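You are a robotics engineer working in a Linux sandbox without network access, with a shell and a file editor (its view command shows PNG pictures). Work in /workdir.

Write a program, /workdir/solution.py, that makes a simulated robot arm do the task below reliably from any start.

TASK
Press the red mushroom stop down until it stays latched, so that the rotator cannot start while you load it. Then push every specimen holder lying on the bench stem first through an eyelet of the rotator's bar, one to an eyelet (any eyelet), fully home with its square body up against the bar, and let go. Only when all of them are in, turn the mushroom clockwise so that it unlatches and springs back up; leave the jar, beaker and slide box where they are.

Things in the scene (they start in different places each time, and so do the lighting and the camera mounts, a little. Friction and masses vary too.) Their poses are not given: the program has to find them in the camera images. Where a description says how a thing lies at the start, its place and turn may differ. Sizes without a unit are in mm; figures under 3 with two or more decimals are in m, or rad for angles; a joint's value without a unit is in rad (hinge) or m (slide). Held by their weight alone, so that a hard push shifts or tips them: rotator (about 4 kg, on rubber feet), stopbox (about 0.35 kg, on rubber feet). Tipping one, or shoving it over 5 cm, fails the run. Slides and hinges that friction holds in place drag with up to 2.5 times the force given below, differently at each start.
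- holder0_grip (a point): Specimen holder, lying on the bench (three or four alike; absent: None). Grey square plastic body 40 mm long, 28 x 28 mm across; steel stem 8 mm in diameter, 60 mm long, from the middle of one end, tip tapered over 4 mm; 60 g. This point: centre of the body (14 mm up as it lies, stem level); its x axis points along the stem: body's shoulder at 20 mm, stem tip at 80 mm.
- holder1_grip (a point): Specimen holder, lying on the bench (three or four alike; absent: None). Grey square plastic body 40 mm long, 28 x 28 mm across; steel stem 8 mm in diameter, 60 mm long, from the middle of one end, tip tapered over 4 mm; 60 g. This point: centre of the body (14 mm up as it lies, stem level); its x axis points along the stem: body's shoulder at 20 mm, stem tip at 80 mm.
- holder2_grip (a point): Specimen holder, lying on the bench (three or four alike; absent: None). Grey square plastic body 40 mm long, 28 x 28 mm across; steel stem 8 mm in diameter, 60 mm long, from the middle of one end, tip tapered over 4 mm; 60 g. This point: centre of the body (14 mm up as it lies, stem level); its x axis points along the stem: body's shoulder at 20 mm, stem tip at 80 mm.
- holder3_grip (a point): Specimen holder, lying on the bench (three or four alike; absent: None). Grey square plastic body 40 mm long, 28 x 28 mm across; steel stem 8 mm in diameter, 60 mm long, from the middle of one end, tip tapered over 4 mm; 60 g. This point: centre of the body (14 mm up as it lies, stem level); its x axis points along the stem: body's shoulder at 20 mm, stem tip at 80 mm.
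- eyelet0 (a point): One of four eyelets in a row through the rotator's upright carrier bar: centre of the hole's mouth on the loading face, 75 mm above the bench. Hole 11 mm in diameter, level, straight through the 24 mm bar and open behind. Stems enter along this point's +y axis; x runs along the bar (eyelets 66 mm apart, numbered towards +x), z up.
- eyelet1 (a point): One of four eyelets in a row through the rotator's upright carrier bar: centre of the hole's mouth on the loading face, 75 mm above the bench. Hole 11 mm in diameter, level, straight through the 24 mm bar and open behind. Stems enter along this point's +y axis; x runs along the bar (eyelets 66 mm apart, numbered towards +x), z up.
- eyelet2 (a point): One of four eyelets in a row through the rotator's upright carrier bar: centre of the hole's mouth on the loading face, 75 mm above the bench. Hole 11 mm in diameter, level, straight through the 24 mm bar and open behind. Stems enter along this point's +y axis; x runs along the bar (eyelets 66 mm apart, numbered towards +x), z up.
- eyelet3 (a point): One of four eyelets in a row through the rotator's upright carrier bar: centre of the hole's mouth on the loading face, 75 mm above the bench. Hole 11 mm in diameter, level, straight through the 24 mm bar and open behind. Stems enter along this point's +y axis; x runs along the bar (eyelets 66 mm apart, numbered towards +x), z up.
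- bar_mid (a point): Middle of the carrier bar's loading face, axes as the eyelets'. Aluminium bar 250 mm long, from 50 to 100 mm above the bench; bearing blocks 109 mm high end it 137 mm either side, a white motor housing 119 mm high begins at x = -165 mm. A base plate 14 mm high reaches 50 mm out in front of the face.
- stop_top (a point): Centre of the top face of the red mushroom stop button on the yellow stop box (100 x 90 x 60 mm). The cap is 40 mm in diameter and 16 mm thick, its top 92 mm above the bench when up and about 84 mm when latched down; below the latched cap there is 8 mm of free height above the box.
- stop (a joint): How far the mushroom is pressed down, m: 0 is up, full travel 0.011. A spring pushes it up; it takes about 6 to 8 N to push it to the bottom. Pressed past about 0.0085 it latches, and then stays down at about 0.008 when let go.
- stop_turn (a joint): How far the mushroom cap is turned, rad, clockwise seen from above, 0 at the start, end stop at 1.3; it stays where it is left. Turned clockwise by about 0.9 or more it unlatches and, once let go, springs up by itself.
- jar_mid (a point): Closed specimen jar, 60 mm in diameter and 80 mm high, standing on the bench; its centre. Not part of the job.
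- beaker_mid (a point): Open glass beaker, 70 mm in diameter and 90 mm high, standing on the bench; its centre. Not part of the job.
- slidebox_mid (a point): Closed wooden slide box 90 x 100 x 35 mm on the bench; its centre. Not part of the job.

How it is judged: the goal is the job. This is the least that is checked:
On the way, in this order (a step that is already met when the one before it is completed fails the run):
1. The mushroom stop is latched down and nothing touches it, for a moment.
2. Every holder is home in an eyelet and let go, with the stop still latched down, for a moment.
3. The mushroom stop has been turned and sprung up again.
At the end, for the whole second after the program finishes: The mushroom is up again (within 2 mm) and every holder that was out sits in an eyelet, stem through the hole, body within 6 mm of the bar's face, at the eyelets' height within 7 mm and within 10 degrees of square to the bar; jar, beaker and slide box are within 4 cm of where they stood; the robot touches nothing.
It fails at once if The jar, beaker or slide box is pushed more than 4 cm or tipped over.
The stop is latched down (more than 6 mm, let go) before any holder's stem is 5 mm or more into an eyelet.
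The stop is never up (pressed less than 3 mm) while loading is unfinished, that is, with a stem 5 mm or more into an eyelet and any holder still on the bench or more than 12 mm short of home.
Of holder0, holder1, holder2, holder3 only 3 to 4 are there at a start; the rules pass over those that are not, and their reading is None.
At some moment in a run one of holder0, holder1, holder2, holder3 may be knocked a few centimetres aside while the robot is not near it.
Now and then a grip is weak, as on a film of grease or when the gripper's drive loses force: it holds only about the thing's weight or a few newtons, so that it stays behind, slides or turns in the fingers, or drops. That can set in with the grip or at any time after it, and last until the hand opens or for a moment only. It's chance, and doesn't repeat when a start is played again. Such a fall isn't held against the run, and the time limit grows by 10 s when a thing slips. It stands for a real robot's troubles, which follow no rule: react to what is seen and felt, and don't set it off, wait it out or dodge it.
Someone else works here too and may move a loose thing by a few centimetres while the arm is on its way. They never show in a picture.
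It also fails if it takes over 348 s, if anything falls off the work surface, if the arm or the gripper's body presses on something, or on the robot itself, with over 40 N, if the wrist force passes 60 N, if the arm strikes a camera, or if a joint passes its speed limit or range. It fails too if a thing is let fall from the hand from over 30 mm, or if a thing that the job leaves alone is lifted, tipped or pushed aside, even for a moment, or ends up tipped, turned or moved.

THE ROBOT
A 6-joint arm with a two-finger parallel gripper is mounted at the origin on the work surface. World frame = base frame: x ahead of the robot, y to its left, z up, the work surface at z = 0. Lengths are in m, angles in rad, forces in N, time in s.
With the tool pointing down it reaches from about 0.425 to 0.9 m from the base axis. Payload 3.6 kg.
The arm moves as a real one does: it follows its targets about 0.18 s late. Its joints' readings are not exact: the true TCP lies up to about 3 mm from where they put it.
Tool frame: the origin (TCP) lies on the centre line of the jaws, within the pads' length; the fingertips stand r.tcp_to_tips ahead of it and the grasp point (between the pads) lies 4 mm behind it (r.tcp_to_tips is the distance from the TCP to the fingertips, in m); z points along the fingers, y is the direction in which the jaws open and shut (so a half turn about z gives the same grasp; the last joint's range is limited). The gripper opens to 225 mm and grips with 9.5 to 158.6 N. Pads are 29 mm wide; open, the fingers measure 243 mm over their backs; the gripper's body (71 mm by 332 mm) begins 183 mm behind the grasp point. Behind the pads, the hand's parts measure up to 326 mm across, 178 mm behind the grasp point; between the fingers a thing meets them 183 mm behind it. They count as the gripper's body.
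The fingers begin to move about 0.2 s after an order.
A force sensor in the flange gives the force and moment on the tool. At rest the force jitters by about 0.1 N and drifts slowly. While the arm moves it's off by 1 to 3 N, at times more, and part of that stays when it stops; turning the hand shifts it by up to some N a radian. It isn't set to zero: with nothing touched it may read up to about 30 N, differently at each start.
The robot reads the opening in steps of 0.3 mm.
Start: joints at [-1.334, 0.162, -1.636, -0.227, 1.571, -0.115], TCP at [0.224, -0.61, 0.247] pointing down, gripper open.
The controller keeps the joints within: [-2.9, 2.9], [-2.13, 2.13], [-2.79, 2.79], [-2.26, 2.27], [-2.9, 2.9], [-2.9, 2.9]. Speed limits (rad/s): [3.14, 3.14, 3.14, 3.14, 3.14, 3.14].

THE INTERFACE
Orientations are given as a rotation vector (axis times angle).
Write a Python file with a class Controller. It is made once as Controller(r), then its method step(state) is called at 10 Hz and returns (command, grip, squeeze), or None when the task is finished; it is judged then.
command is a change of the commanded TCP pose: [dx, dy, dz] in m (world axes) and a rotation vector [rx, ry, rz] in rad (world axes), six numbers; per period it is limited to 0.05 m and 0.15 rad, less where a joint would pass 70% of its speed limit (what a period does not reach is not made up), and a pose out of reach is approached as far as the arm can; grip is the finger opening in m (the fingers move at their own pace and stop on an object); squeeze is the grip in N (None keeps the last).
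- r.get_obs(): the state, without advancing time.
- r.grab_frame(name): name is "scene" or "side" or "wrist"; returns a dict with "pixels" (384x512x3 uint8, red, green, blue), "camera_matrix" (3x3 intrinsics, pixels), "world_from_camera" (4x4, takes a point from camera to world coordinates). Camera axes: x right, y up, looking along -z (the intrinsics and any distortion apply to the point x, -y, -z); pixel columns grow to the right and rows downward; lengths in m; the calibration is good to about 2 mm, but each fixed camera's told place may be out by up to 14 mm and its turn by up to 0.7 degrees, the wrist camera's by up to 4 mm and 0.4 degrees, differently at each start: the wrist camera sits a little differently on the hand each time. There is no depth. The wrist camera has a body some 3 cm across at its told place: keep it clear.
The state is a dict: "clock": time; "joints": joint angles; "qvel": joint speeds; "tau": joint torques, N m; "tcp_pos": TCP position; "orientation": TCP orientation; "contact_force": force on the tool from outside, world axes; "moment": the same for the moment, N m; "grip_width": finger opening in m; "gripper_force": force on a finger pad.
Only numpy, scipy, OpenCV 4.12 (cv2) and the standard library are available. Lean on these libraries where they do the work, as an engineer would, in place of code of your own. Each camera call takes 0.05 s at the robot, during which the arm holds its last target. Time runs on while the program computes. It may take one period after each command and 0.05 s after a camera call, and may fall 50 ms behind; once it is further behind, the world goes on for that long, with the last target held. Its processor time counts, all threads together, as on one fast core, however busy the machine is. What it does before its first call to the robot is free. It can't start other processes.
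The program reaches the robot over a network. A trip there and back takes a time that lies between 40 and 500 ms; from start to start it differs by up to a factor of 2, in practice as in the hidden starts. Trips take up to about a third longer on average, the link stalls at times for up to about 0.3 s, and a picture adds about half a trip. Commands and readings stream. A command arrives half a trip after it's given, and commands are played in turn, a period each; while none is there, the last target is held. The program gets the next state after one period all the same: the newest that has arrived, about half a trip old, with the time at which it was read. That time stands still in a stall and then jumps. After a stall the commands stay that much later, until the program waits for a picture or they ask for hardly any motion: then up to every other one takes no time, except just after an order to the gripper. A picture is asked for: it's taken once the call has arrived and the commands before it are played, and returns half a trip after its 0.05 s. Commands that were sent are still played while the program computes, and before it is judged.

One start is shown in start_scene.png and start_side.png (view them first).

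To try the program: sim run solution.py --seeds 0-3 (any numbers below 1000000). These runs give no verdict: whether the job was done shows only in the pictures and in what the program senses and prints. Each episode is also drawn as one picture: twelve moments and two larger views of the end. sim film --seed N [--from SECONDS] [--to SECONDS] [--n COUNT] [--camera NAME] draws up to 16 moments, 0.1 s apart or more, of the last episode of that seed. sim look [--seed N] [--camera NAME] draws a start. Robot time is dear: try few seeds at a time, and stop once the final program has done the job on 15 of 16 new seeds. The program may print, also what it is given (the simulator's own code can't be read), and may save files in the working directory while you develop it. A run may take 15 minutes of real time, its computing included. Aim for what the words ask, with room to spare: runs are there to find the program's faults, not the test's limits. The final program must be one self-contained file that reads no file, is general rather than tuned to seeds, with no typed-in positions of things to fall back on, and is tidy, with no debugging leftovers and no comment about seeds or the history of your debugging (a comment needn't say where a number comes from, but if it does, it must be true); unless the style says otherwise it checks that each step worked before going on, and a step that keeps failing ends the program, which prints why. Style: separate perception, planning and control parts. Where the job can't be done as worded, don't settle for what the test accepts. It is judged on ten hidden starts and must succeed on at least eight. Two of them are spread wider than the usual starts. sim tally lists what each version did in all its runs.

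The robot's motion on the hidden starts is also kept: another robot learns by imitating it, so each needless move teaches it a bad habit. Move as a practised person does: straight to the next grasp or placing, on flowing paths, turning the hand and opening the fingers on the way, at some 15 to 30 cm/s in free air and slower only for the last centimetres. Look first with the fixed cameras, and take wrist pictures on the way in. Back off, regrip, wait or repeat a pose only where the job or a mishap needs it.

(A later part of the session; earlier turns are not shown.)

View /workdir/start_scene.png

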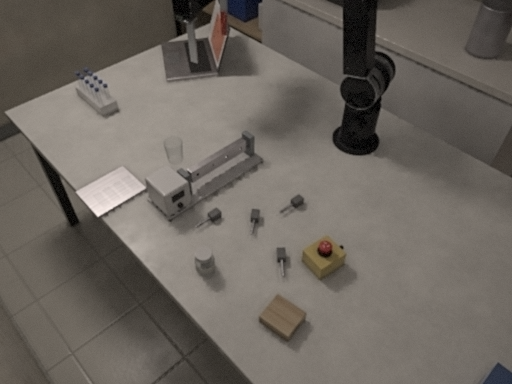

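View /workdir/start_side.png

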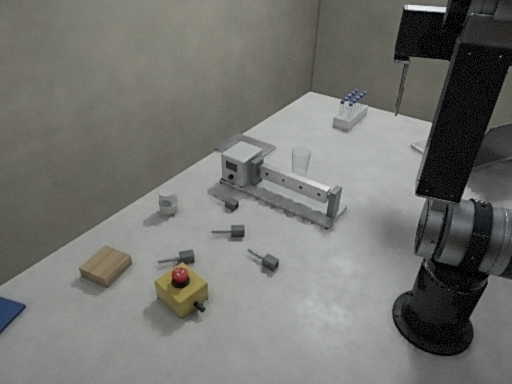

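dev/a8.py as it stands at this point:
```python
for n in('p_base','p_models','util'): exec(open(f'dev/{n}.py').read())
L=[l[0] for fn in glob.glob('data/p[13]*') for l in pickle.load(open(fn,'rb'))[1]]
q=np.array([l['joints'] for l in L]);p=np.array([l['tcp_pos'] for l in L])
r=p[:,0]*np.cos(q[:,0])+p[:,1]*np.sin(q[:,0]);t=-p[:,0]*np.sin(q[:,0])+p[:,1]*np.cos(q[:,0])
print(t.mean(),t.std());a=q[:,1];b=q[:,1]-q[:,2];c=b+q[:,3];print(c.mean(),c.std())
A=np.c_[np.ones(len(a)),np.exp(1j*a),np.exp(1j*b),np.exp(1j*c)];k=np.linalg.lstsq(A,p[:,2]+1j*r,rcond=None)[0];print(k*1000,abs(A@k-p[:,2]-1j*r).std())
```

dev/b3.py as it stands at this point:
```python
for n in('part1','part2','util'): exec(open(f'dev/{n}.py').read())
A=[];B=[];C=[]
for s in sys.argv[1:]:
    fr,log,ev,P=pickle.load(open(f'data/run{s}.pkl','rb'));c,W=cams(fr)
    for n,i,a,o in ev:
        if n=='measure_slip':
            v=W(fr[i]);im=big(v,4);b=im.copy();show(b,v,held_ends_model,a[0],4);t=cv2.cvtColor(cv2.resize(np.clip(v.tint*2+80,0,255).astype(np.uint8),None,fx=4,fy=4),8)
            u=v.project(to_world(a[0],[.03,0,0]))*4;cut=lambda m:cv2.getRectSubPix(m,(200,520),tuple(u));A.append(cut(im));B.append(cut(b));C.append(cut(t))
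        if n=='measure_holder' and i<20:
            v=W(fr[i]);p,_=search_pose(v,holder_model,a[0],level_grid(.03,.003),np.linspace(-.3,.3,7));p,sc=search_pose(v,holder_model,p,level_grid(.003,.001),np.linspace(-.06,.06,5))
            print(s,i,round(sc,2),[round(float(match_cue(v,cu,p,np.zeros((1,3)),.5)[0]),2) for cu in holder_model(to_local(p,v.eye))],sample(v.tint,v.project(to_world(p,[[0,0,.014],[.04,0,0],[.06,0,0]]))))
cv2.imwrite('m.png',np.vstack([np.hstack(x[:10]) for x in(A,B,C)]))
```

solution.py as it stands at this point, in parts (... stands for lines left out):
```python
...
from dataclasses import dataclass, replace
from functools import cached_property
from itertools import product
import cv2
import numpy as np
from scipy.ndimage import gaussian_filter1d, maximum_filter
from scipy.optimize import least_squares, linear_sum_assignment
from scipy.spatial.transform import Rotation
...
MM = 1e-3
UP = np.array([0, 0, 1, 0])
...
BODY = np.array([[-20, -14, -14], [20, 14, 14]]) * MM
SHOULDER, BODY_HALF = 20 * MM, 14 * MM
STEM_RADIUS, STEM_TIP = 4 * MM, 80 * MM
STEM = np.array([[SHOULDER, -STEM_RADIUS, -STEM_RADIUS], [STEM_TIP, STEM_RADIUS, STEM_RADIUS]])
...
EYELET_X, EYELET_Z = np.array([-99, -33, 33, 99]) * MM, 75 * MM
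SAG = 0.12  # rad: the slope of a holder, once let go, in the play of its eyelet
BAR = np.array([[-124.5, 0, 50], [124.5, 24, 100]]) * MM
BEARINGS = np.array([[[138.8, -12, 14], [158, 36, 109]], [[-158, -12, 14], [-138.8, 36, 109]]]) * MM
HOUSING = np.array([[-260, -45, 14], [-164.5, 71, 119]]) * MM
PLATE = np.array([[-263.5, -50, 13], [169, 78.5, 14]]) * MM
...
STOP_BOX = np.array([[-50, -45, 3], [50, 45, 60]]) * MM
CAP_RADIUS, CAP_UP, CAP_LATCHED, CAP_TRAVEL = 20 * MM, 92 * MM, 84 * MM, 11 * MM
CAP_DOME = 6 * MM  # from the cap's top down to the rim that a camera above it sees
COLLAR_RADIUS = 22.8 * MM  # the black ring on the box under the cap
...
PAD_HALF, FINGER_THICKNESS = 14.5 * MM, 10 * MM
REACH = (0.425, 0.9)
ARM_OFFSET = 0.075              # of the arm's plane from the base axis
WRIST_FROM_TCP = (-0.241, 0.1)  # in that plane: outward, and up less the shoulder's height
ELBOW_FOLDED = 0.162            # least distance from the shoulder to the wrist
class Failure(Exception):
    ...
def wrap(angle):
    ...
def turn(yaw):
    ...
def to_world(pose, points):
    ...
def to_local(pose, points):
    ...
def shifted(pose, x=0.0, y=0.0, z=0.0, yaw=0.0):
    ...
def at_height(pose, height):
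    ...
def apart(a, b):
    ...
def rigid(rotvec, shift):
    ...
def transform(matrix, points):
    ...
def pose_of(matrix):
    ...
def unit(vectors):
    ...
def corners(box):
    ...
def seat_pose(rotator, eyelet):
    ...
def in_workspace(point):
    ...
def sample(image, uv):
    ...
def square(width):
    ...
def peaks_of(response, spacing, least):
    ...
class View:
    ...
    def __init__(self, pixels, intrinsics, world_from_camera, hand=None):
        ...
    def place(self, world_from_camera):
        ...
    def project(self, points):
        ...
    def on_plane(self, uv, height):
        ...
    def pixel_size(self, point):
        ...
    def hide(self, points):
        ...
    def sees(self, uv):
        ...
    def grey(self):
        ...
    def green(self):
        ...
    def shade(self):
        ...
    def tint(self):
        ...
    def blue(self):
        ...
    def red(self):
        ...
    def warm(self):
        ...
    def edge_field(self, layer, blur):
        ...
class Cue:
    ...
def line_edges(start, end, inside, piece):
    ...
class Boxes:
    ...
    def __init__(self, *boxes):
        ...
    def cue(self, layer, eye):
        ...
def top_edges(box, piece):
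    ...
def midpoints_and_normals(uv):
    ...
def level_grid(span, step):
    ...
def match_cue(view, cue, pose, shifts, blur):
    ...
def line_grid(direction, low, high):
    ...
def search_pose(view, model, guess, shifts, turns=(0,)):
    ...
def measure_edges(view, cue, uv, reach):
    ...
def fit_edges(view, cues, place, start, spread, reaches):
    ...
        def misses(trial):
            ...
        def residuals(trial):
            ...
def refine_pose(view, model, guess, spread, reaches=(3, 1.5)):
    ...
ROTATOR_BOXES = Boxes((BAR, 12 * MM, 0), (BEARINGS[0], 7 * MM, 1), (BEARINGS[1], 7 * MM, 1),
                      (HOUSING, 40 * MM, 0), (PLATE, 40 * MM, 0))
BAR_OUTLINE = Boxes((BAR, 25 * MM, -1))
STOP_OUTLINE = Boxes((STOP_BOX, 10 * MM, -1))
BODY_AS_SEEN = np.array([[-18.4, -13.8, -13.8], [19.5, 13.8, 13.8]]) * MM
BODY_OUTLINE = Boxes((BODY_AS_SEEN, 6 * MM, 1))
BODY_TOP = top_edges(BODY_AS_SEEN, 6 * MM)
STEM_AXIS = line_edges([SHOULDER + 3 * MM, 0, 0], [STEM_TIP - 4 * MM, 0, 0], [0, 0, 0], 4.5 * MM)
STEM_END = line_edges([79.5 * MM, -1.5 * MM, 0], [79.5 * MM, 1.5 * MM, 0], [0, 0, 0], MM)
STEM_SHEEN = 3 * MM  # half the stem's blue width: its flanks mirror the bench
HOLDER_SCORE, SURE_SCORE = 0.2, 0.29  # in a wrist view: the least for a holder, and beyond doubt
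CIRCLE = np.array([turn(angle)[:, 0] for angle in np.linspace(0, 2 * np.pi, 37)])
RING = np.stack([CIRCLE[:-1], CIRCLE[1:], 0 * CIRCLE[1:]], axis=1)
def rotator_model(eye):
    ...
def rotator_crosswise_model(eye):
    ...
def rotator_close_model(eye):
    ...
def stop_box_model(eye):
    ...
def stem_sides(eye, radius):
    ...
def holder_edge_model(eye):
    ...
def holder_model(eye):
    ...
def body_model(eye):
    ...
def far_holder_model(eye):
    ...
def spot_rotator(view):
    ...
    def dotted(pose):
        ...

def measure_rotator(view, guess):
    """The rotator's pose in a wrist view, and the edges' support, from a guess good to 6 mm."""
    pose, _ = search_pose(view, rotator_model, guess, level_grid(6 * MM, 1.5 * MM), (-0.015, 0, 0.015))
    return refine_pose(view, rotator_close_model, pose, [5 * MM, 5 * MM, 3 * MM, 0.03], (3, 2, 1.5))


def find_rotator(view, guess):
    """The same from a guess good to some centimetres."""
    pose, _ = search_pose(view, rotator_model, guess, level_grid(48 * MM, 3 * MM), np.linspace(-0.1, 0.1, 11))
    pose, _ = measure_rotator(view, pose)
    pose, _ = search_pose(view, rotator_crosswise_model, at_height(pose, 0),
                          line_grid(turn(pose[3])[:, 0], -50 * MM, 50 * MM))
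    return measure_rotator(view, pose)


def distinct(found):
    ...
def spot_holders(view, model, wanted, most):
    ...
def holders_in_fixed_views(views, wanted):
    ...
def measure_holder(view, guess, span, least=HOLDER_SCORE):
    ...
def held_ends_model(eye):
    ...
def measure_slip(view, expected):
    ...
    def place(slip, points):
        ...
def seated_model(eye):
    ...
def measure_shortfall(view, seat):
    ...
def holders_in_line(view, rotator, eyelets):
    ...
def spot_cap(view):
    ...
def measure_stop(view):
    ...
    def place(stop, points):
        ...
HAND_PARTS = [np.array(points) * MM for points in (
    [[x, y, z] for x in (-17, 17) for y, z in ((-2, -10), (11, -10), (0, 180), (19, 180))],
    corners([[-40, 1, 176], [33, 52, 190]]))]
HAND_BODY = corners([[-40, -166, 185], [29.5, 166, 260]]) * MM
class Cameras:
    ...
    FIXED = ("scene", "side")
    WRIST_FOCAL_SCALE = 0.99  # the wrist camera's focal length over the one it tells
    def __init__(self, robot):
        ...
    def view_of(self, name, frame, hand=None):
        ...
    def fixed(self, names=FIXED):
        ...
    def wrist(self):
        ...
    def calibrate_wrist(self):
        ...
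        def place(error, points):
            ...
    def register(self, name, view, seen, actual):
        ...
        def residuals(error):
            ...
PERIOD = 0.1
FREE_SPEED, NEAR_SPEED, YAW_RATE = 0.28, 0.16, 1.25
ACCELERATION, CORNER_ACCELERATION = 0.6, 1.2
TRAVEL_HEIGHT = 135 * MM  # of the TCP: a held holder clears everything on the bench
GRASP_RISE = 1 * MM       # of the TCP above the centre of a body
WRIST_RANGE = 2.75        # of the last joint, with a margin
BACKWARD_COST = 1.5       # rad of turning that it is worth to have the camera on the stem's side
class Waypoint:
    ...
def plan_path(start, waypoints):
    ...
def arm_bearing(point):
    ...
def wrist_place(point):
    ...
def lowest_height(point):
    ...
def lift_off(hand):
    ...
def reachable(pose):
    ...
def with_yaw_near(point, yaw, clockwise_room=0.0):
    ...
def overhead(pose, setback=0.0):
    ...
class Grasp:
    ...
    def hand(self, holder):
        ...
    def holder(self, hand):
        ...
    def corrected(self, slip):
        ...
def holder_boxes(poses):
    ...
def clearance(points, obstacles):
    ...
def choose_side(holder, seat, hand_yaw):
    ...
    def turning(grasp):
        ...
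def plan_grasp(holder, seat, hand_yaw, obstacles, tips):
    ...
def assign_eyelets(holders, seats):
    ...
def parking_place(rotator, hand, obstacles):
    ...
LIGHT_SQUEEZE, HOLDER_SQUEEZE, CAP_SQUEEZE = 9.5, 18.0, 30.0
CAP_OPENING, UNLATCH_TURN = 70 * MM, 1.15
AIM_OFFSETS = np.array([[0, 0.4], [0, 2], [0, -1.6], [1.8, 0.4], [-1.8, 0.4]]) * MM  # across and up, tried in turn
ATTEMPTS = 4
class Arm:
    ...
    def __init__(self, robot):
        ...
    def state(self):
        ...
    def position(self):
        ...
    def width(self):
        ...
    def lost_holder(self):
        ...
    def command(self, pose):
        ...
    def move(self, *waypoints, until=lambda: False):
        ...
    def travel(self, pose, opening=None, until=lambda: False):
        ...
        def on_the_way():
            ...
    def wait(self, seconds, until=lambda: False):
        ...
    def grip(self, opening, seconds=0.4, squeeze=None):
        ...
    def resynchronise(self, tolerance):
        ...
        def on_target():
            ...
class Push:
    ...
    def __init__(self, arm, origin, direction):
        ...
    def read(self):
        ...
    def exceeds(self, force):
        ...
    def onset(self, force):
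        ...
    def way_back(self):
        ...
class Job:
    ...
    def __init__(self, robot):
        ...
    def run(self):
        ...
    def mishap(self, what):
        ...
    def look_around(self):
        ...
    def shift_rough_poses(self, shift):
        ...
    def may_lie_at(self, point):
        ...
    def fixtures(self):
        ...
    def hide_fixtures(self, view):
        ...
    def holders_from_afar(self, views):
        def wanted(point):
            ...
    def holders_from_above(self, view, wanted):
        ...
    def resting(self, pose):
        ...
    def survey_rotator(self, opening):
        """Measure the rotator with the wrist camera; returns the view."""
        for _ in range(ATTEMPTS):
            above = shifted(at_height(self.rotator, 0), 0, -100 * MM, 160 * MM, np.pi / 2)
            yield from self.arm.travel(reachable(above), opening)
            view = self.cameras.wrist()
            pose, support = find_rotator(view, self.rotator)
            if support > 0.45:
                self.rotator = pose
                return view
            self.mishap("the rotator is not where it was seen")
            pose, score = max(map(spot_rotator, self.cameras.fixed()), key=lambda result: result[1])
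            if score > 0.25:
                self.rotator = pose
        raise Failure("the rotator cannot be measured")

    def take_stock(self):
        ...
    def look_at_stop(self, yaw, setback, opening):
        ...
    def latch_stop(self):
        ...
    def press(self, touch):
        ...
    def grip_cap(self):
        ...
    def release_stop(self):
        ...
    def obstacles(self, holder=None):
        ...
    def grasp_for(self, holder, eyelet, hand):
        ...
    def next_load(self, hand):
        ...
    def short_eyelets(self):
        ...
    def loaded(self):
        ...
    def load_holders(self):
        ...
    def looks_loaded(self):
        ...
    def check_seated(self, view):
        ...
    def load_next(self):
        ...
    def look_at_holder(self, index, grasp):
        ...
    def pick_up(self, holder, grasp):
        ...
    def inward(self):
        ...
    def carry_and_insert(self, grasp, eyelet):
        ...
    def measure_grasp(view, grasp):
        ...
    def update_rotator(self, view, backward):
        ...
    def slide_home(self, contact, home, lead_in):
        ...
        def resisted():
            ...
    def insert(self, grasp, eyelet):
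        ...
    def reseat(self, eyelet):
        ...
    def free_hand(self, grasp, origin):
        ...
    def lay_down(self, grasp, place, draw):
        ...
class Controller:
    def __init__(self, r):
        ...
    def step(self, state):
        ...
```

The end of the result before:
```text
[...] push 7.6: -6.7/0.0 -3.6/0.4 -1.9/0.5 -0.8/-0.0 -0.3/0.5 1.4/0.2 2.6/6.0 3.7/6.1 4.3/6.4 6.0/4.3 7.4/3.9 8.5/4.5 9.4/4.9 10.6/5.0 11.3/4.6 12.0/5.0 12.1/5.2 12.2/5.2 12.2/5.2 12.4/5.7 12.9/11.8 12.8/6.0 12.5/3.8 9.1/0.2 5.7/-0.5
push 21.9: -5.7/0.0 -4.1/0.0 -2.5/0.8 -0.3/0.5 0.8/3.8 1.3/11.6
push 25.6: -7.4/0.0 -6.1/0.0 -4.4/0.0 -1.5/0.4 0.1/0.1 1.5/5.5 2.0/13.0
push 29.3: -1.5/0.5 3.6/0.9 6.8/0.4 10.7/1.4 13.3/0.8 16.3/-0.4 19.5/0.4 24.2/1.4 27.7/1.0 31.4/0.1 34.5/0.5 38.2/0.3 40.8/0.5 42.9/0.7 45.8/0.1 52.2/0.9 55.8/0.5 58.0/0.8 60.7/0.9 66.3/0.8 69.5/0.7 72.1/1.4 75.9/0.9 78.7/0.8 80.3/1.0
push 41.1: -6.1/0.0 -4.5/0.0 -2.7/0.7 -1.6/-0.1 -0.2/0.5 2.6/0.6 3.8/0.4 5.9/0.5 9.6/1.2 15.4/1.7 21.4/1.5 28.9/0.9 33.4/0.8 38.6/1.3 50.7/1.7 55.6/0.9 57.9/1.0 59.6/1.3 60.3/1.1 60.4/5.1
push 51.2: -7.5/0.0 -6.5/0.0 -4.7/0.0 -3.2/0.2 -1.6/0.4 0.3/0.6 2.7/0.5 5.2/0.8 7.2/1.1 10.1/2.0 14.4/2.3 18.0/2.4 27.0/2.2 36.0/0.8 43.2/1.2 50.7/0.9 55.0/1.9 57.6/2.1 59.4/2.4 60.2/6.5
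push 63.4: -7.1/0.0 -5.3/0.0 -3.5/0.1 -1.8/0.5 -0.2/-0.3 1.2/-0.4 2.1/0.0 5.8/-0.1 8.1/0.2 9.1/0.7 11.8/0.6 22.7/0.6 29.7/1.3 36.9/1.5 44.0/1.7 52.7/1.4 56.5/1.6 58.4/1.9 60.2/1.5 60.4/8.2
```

```bash
cd /workdir; cat > dev/b5.py <<'E'
for n in('part1','part2','util'): exec(open(f'dev/{n}.py').read())
ims=[]
for s,I in((3,(13,17,15,16)),(4,(12,13,21,37)),(5,(19,17,18)),(6,(17,21,19,20)),):
    fr,log,ev,P=pickle.load(open(f'data/run{s}.pkl','rb'));c,W=cams(fr)
    for i in I:
        rot=[e[3][0] for e in ev if e[0]=='find_rotator' and e[1]<=i][-1];w=fr[i]['name']=='wrist'
        v=W(fr[i]) if w else V(fr[i]);k=2 if w else 6
        ims.append(cv2.getRectSubPix(big(v,k),(660,380),tuple(v.project(to_world(rot,[0,0,.07]))*k)))
cv2.imwrite('m.png',grid(ims,3))
E
python3 dev/b5.py
```

View /workdir/m.png

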